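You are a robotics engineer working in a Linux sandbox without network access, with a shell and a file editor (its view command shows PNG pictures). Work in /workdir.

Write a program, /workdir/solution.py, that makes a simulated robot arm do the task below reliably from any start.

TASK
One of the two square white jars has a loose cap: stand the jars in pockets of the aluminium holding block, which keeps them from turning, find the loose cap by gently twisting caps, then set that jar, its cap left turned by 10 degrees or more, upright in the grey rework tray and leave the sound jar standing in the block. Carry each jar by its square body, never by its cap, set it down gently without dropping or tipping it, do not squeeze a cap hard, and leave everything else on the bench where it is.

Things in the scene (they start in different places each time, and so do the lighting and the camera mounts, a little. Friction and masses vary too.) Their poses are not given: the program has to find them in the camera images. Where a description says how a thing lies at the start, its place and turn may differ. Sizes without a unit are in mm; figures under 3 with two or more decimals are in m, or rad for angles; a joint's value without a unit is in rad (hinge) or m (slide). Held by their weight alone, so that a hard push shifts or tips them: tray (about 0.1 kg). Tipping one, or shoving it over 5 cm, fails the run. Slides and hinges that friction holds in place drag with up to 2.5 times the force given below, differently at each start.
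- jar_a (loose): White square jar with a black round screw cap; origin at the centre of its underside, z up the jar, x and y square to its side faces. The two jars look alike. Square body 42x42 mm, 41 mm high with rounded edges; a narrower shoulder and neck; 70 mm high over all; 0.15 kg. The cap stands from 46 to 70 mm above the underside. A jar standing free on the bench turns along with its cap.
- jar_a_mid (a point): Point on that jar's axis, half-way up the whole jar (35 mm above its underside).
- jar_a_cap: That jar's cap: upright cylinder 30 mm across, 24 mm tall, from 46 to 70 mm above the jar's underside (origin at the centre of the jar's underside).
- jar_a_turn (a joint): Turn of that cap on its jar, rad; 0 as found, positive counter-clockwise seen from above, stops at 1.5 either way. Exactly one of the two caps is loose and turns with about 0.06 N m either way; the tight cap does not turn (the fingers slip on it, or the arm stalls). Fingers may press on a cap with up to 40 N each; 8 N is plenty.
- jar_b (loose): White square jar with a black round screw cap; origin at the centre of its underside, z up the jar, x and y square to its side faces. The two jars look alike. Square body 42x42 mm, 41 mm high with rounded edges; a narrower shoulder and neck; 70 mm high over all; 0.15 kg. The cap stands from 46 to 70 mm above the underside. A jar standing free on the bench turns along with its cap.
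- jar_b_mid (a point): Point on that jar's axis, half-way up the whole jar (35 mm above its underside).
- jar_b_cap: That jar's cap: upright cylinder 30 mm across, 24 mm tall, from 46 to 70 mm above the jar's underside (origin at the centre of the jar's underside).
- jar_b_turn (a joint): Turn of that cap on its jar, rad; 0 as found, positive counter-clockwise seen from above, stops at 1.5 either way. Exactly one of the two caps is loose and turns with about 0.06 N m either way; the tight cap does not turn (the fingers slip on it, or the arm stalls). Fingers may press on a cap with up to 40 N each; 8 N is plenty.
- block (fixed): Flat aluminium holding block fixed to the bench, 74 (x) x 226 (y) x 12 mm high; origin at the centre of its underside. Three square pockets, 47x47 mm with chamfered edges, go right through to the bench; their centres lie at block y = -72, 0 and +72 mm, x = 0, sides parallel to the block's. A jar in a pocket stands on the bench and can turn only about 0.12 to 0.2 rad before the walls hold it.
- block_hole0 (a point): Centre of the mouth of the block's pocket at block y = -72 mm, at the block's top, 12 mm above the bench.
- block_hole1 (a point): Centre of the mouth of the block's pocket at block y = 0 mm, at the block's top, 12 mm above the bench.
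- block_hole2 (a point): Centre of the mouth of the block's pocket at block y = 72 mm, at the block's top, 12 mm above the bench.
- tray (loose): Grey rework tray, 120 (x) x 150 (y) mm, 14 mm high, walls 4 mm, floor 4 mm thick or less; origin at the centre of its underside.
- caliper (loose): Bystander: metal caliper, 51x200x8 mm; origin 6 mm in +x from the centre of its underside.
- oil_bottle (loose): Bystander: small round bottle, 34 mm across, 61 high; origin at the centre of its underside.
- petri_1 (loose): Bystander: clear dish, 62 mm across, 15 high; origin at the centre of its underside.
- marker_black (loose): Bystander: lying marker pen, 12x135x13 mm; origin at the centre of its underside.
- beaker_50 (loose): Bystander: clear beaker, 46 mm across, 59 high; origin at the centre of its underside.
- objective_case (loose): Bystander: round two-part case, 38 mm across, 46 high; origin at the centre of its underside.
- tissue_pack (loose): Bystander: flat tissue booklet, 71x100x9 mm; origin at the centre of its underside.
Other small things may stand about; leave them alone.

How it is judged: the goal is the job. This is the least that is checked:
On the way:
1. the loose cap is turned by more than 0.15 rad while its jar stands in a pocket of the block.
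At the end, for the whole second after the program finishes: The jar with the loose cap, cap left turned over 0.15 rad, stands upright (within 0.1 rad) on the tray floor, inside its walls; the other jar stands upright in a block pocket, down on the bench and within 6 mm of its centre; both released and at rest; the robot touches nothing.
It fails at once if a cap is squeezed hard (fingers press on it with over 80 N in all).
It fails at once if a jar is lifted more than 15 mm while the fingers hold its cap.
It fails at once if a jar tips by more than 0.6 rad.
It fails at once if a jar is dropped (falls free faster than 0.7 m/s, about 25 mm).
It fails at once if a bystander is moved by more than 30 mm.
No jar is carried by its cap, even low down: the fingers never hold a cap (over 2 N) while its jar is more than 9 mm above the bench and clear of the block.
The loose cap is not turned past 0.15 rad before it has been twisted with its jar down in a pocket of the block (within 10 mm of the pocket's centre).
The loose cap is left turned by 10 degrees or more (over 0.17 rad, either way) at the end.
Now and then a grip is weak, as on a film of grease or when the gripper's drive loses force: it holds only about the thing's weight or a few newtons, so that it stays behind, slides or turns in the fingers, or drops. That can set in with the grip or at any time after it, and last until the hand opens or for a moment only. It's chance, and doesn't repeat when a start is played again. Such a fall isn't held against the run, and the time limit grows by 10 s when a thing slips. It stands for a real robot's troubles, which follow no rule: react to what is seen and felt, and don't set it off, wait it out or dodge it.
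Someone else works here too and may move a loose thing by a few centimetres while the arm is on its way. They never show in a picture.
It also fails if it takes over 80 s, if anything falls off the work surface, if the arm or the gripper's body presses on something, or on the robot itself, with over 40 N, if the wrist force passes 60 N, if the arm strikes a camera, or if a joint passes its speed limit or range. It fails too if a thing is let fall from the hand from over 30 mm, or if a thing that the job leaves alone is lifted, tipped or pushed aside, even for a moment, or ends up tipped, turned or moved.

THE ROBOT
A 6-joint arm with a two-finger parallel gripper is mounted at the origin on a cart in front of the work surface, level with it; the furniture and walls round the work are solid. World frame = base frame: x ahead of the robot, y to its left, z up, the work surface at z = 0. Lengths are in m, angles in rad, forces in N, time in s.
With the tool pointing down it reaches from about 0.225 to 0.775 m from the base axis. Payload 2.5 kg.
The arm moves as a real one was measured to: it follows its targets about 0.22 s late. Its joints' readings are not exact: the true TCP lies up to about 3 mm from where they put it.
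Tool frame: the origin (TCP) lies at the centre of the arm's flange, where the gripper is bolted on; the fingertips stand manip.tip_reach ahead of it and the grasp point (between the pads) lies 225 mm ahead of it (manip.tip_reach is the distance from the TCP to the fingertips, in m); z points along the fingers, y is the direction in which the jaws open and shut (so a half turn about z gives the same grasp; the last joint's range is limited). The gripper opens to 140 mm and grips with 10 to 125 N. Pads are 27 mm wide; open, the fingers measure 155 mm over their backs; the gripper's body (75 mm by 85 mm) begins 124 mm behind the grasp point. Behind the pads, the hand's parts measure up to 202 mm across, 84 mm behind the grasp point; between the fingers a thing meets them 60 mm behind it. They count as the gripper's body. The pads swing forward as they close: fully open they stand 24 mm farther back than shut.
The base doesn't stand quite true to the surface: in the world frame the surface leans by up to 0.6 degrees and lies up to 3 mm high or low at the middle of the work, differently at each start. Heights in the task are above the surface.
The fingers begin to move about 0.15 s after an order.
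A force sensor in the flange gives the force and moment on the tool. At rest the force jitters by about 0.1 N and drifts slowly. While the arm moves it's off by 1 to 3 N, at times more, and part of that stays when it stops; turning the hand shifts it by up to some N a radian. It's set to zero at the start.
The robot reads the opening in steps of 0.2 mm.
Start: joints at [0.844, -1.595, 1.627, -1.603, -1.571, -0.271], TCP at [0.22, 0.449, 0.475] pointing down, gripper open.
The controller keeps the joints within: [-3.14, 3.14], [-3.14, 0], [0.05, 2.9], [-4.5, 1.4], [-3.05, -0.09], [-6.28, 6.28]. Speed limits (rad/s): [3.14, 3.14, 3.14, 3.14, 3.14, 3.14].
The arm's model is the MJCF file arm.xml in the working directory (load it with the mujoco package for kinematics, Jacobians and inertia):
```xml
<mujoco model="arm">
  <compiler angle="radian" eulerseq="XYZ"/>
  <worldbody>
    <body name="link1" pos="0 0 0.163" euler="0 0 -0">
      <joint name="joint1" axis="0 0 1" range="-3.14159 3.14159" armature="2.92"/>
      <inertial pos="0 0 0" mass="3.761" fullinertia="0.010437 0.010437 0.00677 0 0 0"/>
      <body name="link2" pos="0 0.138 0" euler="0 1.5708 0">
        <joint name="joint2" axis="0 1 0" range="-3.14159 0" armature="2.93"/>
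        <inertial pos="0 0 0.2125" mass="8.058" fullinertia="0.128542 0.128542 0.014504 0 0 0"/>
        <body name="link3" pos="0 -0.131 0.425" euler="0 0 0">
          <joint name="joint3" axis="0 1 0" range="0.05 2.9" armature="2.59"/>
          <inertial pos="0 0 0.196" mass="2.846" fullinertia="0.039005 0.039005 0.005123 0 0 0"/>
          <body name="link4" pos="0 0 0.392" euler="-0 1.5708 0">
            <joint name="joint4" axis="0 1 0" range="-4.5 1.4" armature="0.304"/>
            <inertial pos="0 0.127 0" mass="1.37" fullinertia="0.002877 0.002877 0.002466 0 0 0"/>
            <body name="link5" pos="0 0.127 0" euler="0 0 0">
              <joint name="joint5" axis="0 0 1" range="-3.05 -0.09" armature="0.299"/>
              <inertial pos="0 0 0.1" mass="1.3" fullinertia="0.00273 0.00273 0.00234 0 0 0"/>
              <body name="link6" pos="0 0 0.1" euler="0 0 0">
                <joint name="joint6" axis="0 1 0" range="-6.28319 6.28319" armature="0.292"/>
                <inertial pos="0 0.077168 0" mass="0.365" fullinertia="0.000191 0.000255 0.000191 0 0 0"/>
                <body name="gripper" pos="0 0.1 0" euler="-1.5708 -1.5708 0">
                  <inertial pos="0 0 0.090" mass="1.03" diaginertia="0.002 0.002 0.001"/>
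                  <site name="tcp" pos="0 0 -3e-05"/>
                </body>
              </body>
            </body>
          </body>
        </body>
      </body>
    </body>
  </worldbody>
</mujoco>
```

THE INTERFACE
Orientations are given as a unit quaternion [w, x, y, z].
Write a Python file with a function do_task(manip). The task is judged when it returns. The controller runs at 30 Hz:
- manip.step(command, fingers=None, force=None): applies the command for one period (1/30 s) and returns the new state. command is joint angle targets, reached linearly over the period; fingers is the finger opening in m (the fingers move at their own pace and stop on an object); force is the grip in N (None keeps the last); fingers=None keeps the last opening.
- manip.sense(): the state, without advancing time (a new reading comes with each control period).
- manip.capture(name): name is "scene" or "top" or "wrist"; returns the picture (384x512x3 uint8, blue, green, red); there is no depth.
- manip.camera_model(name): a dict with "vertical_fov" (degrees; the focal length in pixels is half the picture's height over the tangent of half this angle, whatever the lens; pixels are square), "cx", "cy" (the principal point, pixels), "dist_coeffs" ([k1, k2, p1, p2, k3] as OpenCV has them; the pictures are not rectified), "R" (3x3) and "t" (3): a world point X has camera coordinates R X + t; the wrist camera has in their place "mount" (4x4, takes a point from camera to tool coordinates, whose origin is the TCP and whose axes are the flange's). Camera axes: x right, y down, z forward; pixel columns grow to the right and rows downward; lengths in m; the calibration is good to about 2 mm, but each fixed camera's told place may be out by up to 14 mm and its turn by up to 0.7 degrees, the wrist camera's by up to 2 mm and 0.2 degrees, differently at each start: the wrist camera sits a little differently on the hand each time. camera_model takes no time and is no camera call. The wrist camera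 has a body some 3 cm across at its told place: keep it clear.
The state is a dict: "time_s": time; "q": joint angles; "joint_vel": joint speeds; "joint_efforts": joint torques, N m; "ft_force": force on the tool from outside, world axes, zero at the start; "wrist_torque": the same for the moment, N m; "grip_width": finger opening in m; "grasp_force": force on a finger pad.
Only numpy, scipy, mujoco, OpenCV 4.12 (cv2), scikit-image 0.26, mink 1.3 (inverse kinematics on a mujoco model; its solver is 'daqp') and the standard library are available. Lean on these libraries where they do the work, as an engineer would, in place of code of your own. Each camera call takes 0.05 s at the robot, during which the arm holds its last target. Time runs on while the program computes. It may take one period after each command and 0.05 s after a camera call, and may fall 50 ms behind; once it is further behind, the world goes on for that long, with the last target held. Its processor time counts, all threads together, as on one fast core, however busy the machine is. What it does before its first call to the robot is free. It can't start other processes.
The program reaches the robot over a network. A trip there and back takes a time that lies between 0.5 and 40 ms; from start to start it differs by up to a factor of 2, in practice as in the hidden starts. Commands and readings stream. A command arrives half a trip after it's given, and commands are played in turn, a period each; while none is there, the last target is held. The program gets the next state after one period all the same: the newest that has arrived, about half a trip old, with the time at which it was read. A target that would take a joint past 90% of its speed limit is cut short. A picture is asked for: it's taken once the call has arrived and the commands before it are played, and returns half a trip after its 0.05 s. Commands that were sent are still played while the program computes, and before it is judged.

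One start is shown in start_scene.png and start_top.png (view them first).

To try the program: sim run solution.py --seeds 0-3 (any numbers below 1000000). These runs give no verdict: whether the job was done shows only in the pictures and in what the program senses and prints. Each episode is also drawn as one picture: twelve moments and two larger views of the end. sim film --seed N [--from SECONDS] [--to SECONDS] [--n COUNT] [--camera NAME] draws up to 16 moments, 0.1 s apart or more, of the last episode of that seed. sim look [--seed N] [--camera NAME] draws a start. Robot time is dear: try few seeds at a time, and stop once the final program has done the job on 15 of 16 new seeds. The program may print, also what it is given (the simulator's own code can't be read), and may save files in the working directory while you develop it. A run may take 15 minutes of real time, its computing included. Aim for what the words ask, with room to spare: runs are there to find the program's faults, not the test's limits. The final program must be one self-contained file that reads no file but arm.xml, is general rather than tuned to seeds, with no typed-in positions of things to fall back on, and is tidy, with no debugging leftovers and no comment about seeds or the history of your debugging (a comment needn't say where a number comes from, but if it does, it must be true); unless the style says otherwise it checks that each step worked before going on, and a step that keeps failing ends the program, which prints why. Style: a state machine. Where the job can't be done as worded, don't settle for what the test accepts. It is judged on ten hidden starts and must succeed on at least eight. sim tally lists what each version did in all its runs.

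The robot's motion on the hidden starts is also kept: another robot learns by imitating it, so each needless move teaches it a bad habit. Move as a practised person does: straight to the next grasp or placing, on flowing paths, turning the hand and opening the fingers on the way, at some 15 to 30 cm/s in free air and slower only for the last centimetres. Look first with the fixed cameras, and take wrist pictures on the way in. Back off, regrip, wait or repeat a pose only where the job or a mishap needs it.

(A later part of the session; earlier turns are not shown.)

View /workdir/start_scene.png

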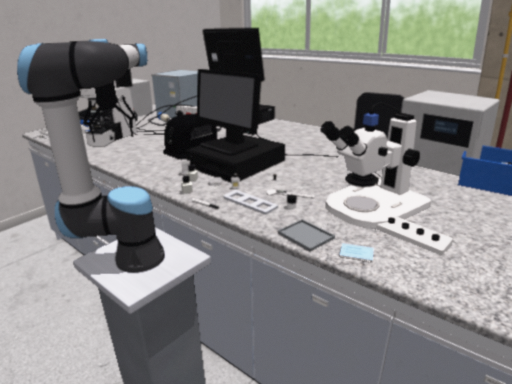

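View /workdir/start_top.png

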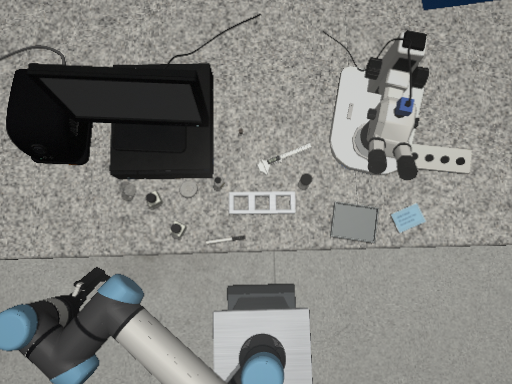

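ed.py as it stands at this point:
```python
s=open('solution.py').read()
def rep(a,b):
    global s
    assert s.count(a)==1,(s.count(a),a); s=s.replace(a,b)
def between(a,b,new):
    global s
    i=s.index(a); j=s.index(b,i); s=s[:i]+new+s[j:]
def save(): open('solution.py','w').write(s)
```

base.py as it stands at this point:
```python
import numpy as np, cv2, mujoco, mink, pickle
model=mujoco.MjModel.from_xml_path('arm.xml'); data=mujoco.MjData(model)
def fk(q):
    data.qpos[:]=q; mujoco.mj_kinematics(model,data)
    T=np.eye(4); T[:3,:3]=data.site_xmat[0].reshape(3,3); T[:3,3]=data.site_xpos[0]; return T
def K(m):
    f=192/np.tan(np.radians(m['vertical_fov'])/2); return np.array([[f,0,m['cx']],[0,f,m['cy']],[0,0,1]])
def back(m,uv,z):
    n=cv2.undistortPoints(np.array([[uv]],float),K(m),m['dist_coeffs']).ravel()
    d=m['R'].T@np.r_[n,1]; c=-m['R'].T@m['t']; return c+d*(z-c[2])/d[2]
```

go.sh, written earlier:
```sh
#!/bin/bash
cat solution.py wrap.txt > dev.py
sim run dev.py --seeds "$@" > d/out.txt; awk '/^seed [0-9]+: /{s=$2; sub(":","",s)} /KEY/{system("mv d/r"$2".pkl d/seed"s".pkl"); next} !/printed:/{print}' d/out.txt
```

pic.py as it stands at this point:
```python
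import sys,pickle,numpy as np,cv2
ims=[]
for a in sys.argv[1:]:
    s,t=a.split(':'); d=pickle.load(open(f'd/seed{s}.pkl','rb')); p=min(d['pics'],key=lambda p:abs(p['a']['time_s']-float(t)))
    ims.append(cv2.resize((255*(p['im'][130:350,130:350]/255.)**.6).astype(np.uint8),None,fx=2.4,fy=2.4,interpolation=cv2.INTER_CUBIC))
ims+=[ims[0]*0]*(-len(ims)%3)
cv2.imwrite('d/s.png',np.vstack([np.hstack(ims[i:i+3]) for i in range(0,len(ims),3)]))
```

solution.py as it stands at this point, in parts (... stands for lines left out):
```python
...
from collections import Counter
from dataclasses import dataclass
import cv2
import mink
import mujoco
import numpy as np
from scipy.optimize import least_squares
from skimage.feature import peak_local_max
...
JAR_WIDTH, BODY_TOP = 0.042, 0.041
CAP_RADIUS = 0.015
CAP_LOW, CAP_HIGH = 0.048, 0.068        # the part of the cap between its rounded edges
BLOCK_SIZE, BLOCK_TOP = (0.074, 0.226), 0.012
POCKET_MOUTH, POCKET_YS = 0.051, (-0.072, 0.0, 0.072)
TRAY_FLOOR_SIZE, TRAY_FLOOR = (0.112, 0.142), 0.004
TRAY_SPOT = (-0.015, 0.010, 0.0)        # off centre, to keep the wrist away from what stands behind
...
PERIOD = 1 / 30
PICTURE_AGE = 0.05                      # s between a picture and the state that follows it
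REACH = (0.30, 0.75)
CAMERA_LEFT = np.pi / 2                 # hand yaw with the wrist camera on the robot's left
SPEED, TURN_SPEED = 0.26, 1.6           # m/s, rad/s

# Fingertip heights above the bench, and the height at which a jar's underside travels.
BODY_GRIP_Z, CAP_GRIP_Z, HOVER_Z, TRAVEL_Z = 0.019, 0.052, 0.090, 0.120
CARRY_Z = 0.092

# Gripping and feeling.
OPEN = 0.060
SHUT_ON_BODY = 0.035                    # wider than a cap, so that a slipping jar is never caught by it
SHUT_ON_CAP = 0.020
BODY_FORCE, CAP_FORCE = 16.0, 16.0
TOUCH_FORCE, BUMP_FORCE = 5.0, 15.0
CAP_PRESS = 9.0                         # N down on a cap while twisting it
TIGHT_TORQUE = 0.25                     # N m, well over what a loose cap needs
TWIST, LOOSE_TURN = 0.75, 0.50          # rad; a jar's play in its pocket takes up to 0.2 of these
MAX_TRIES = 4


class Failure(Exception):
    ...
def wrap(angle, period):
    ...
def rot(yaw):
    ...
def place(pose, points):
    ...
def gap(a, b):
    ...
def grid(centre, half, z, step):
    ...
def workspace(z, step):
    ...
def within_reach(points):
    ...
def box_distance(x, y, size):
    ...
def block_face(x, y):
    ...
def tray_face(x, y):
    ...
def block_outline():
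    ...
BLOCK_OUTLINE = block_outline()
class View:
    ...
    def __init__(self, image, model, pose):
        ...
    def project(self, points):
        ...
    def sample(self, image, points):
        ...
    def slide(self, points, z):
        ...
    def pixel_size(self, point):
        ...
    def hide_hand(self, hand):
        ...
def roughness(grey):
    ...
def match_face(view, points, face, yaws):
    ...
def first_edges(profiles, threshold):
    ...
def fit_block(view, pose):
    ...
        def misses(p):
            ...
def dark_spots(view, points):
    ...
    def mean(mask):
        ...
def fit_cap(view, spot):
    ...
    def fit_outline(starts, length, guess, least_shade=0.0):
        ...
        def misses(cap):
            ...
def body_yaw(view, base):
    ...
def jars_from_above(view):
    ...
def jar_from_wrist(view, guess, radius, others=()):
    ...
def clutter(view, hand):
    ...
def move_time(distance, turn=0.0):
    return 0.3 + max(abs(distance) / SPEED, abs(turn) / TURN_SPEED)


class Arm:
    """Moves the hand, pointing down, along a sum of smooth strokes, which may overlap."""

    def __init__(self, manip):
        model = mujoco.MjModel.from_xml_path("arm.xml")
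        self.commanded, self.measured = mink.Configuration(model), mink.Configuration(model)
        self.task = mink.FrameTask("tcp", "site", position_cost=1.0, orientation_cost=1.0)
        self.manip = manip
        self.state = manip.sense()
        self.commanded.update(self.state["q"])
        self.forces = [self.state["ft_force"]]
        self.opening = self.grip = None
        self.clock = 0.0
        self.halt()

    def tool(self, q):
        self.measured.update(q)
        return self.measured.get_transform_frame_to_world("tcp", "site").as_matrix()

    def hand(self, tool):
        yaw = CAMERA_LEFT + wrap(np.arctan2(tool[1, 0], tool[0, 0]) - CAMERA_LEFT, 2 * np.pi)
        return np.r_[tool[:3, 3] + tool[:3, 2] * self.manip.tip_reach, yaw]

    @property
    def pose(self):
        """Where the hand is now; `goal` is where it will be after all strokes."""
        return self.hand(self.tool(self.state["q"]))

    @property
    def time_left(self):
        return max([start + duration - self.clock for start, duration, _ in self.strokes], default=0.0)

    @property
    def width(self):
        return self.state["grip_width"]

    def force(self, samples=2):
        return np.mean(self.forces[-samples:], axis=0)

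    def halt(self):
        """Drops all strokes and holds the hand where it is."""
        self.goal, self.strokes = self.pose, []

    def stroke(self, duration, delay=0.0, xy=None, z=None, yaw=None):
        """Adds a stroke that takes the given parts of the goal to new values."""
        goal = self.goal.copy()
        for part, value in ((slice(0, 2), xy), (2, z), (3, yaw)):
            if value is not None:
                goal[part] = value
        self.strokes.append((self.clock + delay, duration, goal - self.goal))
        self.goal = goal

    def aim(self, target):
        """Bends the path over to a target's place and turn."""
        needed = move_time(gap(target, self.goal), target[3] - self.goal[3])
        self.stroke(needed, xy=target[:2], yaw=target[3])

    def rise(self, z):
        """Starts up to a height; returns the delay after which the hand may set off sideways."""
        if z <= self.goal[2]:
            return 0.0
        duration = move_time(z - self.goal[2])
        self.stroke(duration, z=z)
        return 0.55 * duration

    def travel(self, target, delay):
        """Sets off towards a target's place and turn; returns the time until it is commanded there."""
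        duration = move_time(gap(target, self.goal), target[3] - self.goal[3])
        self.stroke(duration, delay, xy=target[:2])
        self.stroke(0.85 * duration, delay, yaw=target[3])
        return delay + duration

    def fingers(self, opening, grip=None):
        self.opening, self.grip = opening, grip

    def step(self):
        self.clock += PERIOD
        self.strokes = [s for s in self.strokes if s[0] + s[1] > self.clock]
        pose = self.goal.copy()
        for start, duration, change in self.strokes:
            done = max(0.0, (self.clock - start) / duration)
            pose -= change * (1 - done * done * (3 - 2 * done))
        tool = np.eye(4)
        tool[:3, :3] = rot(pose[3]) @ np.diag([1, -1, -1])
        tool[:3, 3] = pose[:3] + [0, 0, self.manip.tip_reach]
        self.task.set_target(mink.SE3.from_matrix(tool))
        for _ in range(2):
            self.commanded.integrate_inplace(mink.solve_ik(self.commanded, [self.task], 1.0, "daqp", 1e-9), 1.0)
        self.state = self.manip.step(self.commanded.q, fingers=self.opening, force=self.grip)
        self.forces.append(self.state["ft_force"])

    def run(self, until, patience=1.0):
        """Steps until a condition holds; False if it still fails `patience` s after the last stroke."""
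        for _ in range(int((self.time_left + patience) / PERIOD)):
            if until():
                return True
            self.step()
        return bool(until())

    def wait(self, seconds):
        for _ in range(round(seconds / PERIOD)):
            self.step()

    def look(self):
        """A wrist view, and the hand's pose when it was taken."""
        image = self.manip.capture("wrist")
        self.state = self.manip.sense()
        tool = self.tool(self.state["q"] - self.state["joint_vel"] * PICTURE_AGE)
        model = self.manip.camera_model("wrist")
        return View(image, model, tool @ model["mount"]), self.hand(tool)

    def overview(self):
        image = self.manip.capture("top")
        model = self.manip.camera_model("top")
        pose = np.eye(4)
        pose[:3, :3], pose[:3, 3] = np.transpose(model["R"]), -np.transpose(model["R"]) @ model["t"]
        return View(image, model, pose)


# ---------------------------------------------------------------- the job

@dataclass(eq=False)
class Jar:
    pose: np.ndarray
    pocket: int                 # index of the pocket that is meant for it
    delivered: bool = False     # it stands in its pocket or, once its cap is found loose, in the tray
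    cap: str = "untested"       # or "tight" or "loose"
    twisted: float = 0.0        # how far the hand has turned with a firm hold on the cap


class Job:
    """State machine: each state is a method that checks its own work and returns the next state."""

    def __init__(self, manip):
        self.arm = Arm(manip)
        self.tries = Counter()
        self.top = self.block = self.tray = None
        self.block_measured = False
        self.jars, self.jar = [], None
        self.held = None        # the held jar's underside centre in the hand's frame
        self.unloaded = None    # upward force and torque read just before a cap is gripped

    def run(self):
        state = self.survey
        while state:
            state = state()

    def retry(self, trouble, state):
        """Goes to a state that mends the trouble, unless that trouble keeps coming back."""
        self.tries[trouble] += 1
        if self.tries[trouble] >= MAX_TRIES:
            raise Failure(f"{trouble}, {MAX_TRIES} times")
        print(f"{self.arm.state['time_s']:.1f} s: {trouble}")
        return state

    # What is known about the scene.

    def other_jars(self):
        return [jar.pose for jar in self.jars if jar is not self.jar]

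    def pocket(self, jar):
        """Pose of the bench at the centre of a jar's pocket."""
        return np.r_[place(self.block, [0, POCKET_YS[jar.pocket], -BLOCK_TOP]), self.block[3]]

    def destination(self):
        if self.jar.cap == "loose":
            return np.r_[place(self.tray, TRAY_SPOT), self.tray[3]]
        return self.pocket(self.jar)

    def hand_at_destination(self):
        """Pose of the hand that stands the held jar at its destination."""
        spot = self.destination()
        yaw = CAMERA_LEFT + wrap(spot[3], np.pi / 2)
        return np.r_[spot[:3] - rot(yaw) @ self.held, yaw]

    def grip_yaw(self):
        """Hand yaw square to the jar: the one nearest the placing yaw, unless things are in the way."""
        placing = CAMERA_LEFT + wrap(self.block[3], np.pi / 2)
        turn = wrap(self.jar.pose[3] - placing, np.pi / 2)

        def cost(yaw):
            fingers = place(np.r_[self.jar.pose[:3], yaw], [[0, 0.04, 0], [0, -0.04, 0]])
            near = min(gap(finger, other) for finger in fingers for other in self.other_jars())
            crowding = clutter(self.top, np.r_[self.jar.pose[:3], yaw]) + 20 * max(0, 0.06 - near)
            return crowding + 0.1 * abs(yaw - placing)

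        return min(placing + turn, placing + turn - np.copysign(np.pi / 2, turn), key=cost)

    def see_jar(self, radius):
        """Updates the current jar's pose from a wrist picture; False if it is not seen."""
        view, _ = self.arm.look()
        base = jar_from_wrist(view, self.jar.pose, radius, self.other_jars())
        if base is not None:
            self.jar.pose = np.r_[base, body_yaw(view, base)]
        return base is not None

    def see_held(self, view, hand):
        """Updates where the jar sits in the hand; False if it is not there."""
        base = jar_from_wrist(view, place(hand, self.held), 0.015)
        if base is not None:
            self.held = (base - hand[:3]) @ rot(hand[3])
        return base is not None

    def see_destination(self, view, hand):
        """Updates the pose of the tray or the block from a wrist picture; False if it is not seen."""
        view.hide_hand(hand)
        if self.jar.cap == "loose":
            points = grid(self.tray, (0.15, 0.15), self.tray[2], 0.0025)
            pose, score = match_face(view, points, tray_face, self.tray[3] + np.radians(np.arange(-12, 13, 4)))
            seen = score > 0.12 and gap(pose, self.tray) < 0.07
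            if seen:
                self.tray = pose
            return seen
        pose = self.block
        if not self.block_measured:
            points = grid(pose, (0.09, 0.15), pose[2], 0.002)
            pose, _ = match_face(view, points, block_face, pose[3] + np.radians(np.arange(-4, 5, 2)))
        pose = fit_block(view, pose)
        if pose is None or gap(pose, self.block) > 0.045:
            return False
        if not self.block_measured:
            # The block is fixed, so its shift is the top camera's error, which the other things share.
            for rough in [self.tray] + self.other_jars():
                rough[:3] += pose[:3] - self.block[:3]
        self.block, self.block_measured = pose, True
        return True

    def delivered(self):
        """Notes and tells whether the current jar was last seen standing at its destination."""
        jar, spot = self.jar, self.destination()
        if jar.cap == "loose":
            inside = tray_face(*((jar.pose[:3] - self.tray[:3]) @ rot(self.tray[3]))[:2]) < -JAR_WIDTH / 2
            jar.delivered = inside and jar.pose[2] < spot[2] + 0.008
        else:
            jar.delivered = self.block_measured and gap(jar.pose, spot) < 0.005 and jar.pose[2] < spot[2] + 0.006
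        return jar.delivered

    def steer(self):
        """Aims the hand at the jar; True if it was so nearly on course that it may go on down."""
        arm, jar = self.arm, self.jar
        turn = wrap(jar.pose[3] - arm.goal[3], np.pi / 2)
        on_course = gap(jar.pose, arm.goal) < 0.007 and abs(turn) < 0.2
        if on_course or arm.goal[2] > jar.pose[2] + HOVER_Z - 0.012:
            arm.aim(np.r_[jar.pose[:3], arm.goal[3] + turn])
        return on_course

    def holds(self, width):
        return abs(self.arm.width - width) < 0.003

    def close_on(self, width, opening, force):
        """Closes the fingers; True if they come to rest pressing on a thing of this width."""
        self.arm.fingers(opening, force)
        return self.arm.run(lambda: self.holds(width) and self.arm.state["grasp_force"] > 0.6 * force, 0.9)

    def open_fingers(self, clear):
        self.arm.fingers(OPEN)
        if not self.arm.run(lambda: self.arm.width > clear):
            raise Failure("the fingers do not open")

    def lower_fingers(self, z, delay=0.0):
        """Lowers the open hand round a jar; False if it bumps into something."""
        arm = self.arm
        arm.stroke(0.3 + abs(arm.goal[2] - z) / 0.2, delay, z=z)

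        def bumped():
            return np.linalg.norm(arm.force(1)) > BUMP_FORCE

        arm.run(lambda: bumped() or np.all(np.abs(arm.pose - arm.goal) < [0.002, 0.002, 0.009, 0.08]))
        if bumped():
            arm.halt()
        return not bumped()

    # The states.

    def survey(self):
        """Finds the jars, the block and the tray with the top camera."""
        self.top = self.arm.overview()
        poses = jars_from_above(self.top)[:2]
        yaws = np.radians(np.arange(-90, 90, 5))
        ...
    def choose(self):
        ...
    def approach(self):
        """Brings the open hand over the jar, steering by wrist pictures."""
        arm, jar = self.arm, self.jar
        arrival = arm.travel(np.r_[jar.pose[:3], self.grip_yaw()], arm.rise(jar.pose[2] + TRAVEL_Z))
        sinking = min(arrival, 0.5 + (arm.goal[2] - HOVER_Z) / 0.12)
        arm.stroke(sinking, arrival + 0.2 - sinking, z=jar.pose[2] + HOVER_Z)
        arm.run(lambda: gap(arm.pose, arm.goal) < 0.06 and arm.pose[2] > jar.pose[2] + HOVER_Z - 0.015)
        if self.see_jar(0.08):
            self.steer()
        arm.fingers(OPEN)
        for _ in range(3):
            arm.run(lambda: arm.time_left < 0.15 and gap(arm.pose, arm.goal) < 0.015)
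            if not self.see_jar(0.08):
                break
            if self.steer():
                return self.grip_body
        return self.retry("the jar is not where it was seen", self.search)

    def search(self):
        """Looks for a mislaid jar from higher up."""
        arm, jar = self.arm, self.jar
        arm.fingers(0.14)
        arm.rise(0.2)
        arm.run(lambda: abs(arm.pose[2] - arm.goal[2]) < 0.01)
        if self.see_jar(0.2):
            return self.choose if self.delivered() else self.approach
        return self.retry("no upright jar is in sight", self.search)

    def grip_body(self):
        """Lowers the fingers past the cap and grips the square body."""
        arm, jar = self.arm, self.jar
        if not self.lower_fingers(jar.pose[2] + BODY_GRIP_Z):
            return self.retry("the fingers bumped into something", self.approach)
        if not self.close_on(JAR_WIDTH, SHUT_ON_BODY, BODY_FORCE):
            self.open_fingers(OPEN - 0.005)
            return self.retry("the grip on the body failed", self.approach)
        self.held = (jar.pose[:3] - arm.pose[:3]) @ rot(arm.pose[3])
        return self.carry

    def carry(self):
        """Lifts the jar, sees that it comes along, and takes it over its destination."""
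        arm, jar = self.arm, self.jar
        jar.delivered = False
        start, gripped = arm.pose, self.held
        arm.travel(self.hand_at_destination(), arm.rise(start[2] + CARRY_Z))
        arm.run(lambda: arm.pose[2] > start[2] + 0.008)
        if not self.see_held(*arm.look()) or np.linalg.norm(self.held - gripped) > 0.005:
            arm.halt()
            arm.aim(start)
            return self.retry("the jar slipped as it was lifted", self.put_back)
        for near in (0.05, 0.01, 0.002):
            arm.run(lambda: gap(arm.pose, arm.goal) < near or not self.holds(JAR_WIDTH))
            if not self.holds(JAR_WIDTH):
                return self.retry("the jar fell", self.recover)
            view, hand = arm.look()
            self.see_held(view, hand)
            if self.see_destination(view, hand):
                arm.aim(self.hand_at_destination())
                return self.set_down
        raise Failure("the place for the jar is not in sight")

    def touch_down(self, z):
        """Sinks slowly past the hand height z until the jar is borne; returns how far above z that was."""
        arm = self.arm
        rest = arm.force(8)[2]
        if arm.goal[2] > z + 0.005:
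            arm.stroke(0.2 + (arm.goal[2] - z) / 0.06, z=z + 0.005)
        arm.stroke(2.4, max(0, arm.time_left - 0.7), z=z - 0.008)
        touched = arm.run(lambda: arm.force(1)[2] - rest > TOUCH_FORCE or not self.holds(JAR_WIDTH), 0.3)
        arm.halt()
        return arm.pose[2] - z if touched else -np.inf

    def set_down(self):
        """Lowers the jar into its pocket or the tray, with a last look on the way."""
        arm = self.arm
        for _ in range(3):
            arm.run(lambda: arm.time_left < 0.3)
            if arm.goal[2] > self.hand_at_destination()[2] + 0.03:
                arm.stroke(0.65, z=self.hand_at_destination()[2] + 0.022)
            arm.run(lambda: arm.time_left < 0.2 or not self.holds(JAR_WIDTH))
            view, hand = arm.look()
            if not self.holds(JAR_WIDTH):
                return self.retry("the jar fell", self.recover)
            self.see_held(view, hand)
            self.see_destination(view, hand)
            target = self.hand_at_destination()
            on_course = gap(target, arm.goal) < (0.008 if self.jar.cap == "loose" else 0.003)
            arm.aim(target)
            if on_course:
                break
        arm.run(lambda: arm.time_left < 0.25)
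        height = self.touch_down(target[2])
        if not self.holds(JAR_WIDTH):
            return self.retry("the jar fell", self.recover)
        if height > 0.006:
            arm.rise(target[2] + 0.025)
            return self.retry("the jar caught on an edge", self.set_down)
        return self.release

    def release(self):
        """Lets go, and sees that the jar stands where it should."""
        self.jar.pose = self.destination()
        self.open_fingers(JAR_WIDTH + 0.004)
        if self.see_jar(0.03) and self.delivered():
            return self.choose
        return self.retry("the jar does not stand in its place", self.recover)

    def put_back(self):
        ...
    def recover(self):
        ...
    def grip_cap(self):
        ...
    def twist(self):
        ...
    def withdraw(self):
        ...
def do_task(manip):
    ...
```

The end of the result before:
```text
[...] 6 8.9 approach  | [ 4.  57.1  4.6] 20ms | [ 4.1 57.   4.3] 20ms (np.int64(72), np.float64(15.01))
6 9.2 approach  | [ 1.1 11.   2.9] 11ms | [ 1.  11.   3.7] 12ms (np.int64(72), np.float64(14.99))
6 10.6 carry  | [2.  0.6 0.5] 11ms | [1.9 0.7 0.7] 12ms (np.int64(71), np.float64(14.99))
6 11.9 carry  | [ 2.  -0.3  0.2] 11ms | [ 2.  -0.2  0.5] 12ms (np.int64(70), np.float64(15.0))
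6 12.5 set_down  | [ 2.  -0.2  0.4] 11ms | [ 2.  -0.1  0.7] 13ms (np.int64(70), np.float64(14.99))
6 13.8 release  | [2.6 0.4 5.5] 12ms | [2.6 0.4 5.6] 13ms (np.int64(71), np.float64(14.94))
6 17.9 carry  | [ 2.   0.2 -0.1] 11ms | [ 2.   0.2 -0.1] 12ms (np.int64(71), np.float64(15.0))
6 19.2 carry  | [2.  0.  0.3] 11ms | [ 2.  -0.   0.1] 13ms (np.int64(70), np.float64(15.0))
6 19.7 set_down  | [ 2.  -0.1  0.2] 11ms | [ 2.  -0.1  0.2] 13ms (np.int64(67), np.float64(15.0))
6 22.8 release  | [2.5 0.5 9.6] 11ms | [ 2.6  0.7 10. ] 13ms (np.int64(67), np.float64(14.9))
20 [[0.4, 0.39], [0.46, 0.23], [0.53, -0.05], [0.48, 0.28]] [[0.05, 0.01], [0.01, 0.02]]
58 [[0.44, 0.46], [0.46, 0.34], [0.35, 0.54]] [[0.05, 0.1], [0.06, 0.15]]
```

```bash
cd /workdir; python - <<'E'
from ed import *
rep("BODY_FORCE, CAP_FORCE = 16.0, 16.0\nTOUCH_FORCE, BUMP_FORCE = 5.0, 15.0","BODY_FORCE, FIRM_FORCE, CAP_FORCE = 16.0, 36.0, 16.0\nTOUCH_FORCE, BUMP_FORCE = 2.3, 15.0")
rep('''        self.unloaded = None ''','''        self.pinch = 0.0        # pad force on the held jar once it is lifted
        self.unloaded = None ''')
rep('''    def close_on(self''','''    def carry_until(self, condition):
        """Moves on with the jar, and grips harder if it is felt to slide; False if it has fallen."""
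        arm = self.arm

        def over():
            if arm.state["grasp_force"] < self.pinch - 0.5:
                arm.fingers(SHUT_ON_BODY, FIRM_FORCE)
            return condition() or not self.holds(JAR_WIDTH)

        arm.run(over)
        return self.holds(JAR_WIDTH)

    def close_on(self''')
rep('''        for near in (0.05, 0.01, 0.002):
            arm.run(lambda: gap(arm.pose, arm.goal) < near or not self.holds(JAR_WIDTH))
            if not self.holds(JAR_WIDTH):
''','''        self.pinch = arm.state["grasp_force"]
        for near in (0.05, 0.02, 0.005):
            if not self.carry_until(lambda: gap(arm.pose, arm.goal) < near):
''')
between("    def touch_down(self","    def release(self",'''    def set_down(self):
        """Lowers the jar into its pocket or the tray, with a last look on the way."""
        arm = self.arm
        self.carry_until(lambda: arm.time_left < 0.3)
        for _ in range(3):
            above = self.hand_at_destination()[2] + 0.022
            arm.stroke(move_time(2 * (above - arm.goal[2])) - 0.15, z=above)
            if not self.carry_until(lambda: arm.time_left < 0.2):
                return self.retry("the jar fell", self.recover)
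            view, hand = arm.look()
            self.see_held(view, hand)
            self.see_destination(view, hand)
            target = self.hand_at_destination()
            on_course = gap(target, arm.goal) < (0.008 if self.jar.cap == "loose" else 0.003)
            arm.aim(target)
            if on_course:
                break
        self.carry_until(lambda: arm.time_left < 0.25)
        self.touch_down(target[2])
        if not self.holds(JAR_WIDTH):
            return self.retry("the jar fell", self.recover)
        if arm.pose[2] > target[2] + 0.005:
            self.see_held(*arm.look())
            if arm.pose[2] > self.hand_at_destination()[2] + 0.005:
                arm.rise(self.hand_at_destination()[2] + 0.022)
                return self.retry("the jar caught on an edge", self.set_down)
        return self.release

''')
rep('''    # The states.
''','''    def touch_down(self, z):
        """Sinks to the hand height z, and slowly past it, until the jar's weight is borne."""
        arm = self.arm
        arm.fingers(SHUT_ON_BODY, BODY_FORCE)
        rest = arm.force(12)[2]
        if arm.goal[2] > z + 0.005:
            arm.stroke(0.2 + (arm.goal[2] - z) / 0.06, z=z + 0.005)
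        arm.stroke(2.2, max(0, arm.time_left - 0.7), z=z - 0.008)

        def borne():
            return arm.force(1)[2] - rest > 2 * TOUCH_FORCE or arm.force(4)[2] - rest > TOUCH_FORCE

        arm.run(lambda: borne() or not self.holds(JAR_WIDTH), 0.3)
        arm.halt()

    # The states.
''')
between("        arrival = arm.travel(np.r_[jar.pose[:3], self.grip_yaw()]","        arm.run(lambda: gap(arm.pose, arm.goal) < 0.06",'''        delay = arm.rise(jar.pose[2] + (TRAVEL_Z if gap(jar.pose, arm.goal) > 0.06 else HOVER_Z))
        arrival = arm.travel(np.r_[jar.pose[:3], self.grip_yaw()], delay)
        sinking = 0.5 + abs(arm.goal[2] - jar.pose[2] - HOVER_Z) / 0.17
        arm.stroke(sinking, max(0, arrival + 0.2 - sinking), z=jar.pose[2] + HOVER_Z)
''')
between("    def search(self","    def grip_body",'''    def search(self):
        """Looks for a mislaid jar from higher up, and then from further back."""
        arm = self.arm
        arm.fingers(0.14)
        if arm.goal[2] < SEARCH_Z - 0.01:
            arm.rise(SEARCH_Z)
        else:
            arm.aim(arm.goal * [0.87, 0.87, 1, 1])
        arm.run(lambda: np.linalg.norm(arm.pose[:3] - arm.goal[:3]) < 0.01)
        if self.see_jar(0.2):
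            return self.choose if self.delivered() else self.approach
        return self.retry("no upright jar is in sight", self.search)

''')
rep("BODY_GRIP_Z, CAP_GRIP_Z, HOVER_Z, TRAVEL_Z = 0.019, 0.052, 0.090, 0.120","BODY_GRIP_Z, CAP_GRIP_Z = 0.019, 0.052\nHOVER_Z, TRAVEL_Z, SEARCH_Z = 0.090, 0.120, 0.200")
save()
w=open('wrap.txt').read()
w=w.replace("_w('touch_down',lambda s:s.arm.force(1).round(1))","_w('touch_down',lambda s:f'>>{s.arm.pose[2]-s.hand_at_destination()[2]} {s.arm.force(1).round(1)}')").replace("float(e[2].split()[0])","float(e[2].split('>>')[1].split()[0])")
open('wrap.txt','w').write(w)
E
cat > plot.py <<'E'
import pickle,numpy as np,cv2,sys
from base import fk
W,H=1700,110
rows=[]
for s in sys.argv[1:]:
    d=pickle.load(open(f'd/seed{s}.pkl','rb')); L=d['log']; im=np.full((H+70,W,3),255,np.uint8)
    t=np.array([l['time_s'] for l in L]); P=np.array([fk(l['q'])[:3,3] for l in L]); V=np.linalg.norm(np.gradient(P,t+np.arange(len(t))*1e-4,axis=0),axis=1)
    for v,c in (([l['grasp_force']*4 for l in L],(0,0,255)),([l['ft_force'][2]*6+40 for l in L],(255,0,0)),((P[:,2]-.2439)*1200,(0,150,0)),(V*400,(170,170,170))):
        cv2.polylines(im,[np.int32(np.c_[t*50,H+65-np.array(v)])],False,c,1)
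    cv2.putText(im,str(s),(5,20),0,.7,(0,0,0),2); rows.append(im)
    jv=np.abs([l['joint_vel'] for l in L]); i=np.unravel_index(jv.argmax(),jv.shape); print(s,'vmax %.2f'%V.max(),'jmax %.2f'%jv.max(),i[1],t[i[0]],L[i[0]]['name'])
cv2.imwrite('d/s2.png',np.vstack(rows))
E
./go.sh 7-12 | grep -v drawn; python plot.py 6 7 8 9 10 11 12
```

View /workdir/d/s2.png

```text
seed 7: ran (25.22 s, 0.35 s of it while the program computed)
  peaks (forces smoothed over 0.04 s; joint_speed as a share of its limit): {'wrist_N': 18.63, 'joint_speed': 0.59}
    15.1 s: the cap in pocket 1 is tight
    18.3 s: the cap in pocket 0 is loose
    done: the jar with the loose cap is in the tray, and the sound one is in the block
    scores [0.41, 0.78, 0.43, 0.2, 0.22, 0.25] twisted [0.68, 0.07] touch [1.4, 0.7, -1.9]
seed 8: ran (23.85 s, 0.36 s of it while the program computed)
  peaks (forces smoothed over 0.04 s; joint_speed as a share of its limit): {'wrist_N': 17.15, 'joint_speed': 0.41}; upsets: ['jar_a was moved 16 mm at 1.3 s']
    16.3 s: the cap in pocket 1 is loose
    done: the jar with the loose cap is in the tray, and the sound one is in the block
    scores [0.55, 0.75, 0.48, 0.23, 0.23, 0.28, 0.27] twisted [0.0, 0.66] touch [1.4, 0.4, 0.1]
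seed 9: ran (23.18 s, 0.38 s of it while the program computed)
  peaks (forces smoothed over 0.04 s; joint_speed as a share of its limit): {'wrist_N': 18.13, 'joint_speed': 0.71}; upsets: ['jar_a was moved 22 mm at 1.3 s']
    16.3 s: the cap in pocket 1 is loose
    done: the jar with the loose cap is in the tray, and the sound one is in the block
    scores [0.53, 0.78, 0.43, 0.14, 0.28] twisted [0.0, 0.67] touch [3.2, 1.8, 2.4]
seed 10: ran (28.0 s, 0.38 s of it while the program computed)
  peaks (forces smoothed over 0.04 s; joint_speed as a share of its limit): {'wrist_N': 15.86, 'joint_speed': 0.41}
    15.8 s: the cap in pocket 1 is tight
    18.9 s: the cap in pocket 0 is loose
    20.5 s: the jar slipped as it was lifted
    done: the jar with the loose cap is in the tray, and the sound one is in the block
    scores [0.41, 0.77, 0.37, 0.2, 0.21, 0.26, 0.26] twisted [0.68, 0.14] touch [0.3, 0.5, -4.1, -0.0]
seed 11: ran (25.77 s, 0.36 s of it while the program computed)
  peaks (forces smoothed over 0.04 s; joint_speed as a share of its limit): {'wrist_N': 20.61, 'joint_speed': 0.58}
    11.0 s: the jar slipped as it was lifted
    18.9 s: the cap in pocket 1 is loose
    done: the jar with the loose cap is in the tray, and the sound one is in the block
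    scores [0.56, 0.79, 0.5, 0.18, 0.31, 0.34] twisted [0.0, 0.66] touch [2.6, 1.5, 2.4, 0.0]
seed 12: ran (25.47 s, 0.34 s of it while the program computed)
  peaks (forces smoothed over 0.04 s; joint_speed as a share of its limit): {'wrist_N': 18.09, 'joint_speed': 0.55}
    15.6 s: the cap in pocket 1 is tight
    18.8 s: the cap in pocket 0 is loose
    done: the jar with the loose cap is in the tray, and the sound one is in the block
    scores [0.5, 0.77, 0.43, 0.12, 0.24, 0.29] twisted [0.68, 0.04] touch [0.4, -0.8, 0.1]
6 run
6 vmax 0.33 jmax 2.26 5 1.0583 approach
7 vmax 0.33 jmax 1.86 5 4.2917 carry
8 vmax 0.33 jmax 1.30 5 16.8667 grip_body
9 vmax 0.33 jmax 2.21 5 11.4583 carry
10 vmax 0.33 jmax 1.30 5 19.55 grip_body
11 vmax 0.32 jmax 1.83 5 4.55 carry
12 vmax 0.33 jmax 1.72 5 4.2833 carry
```

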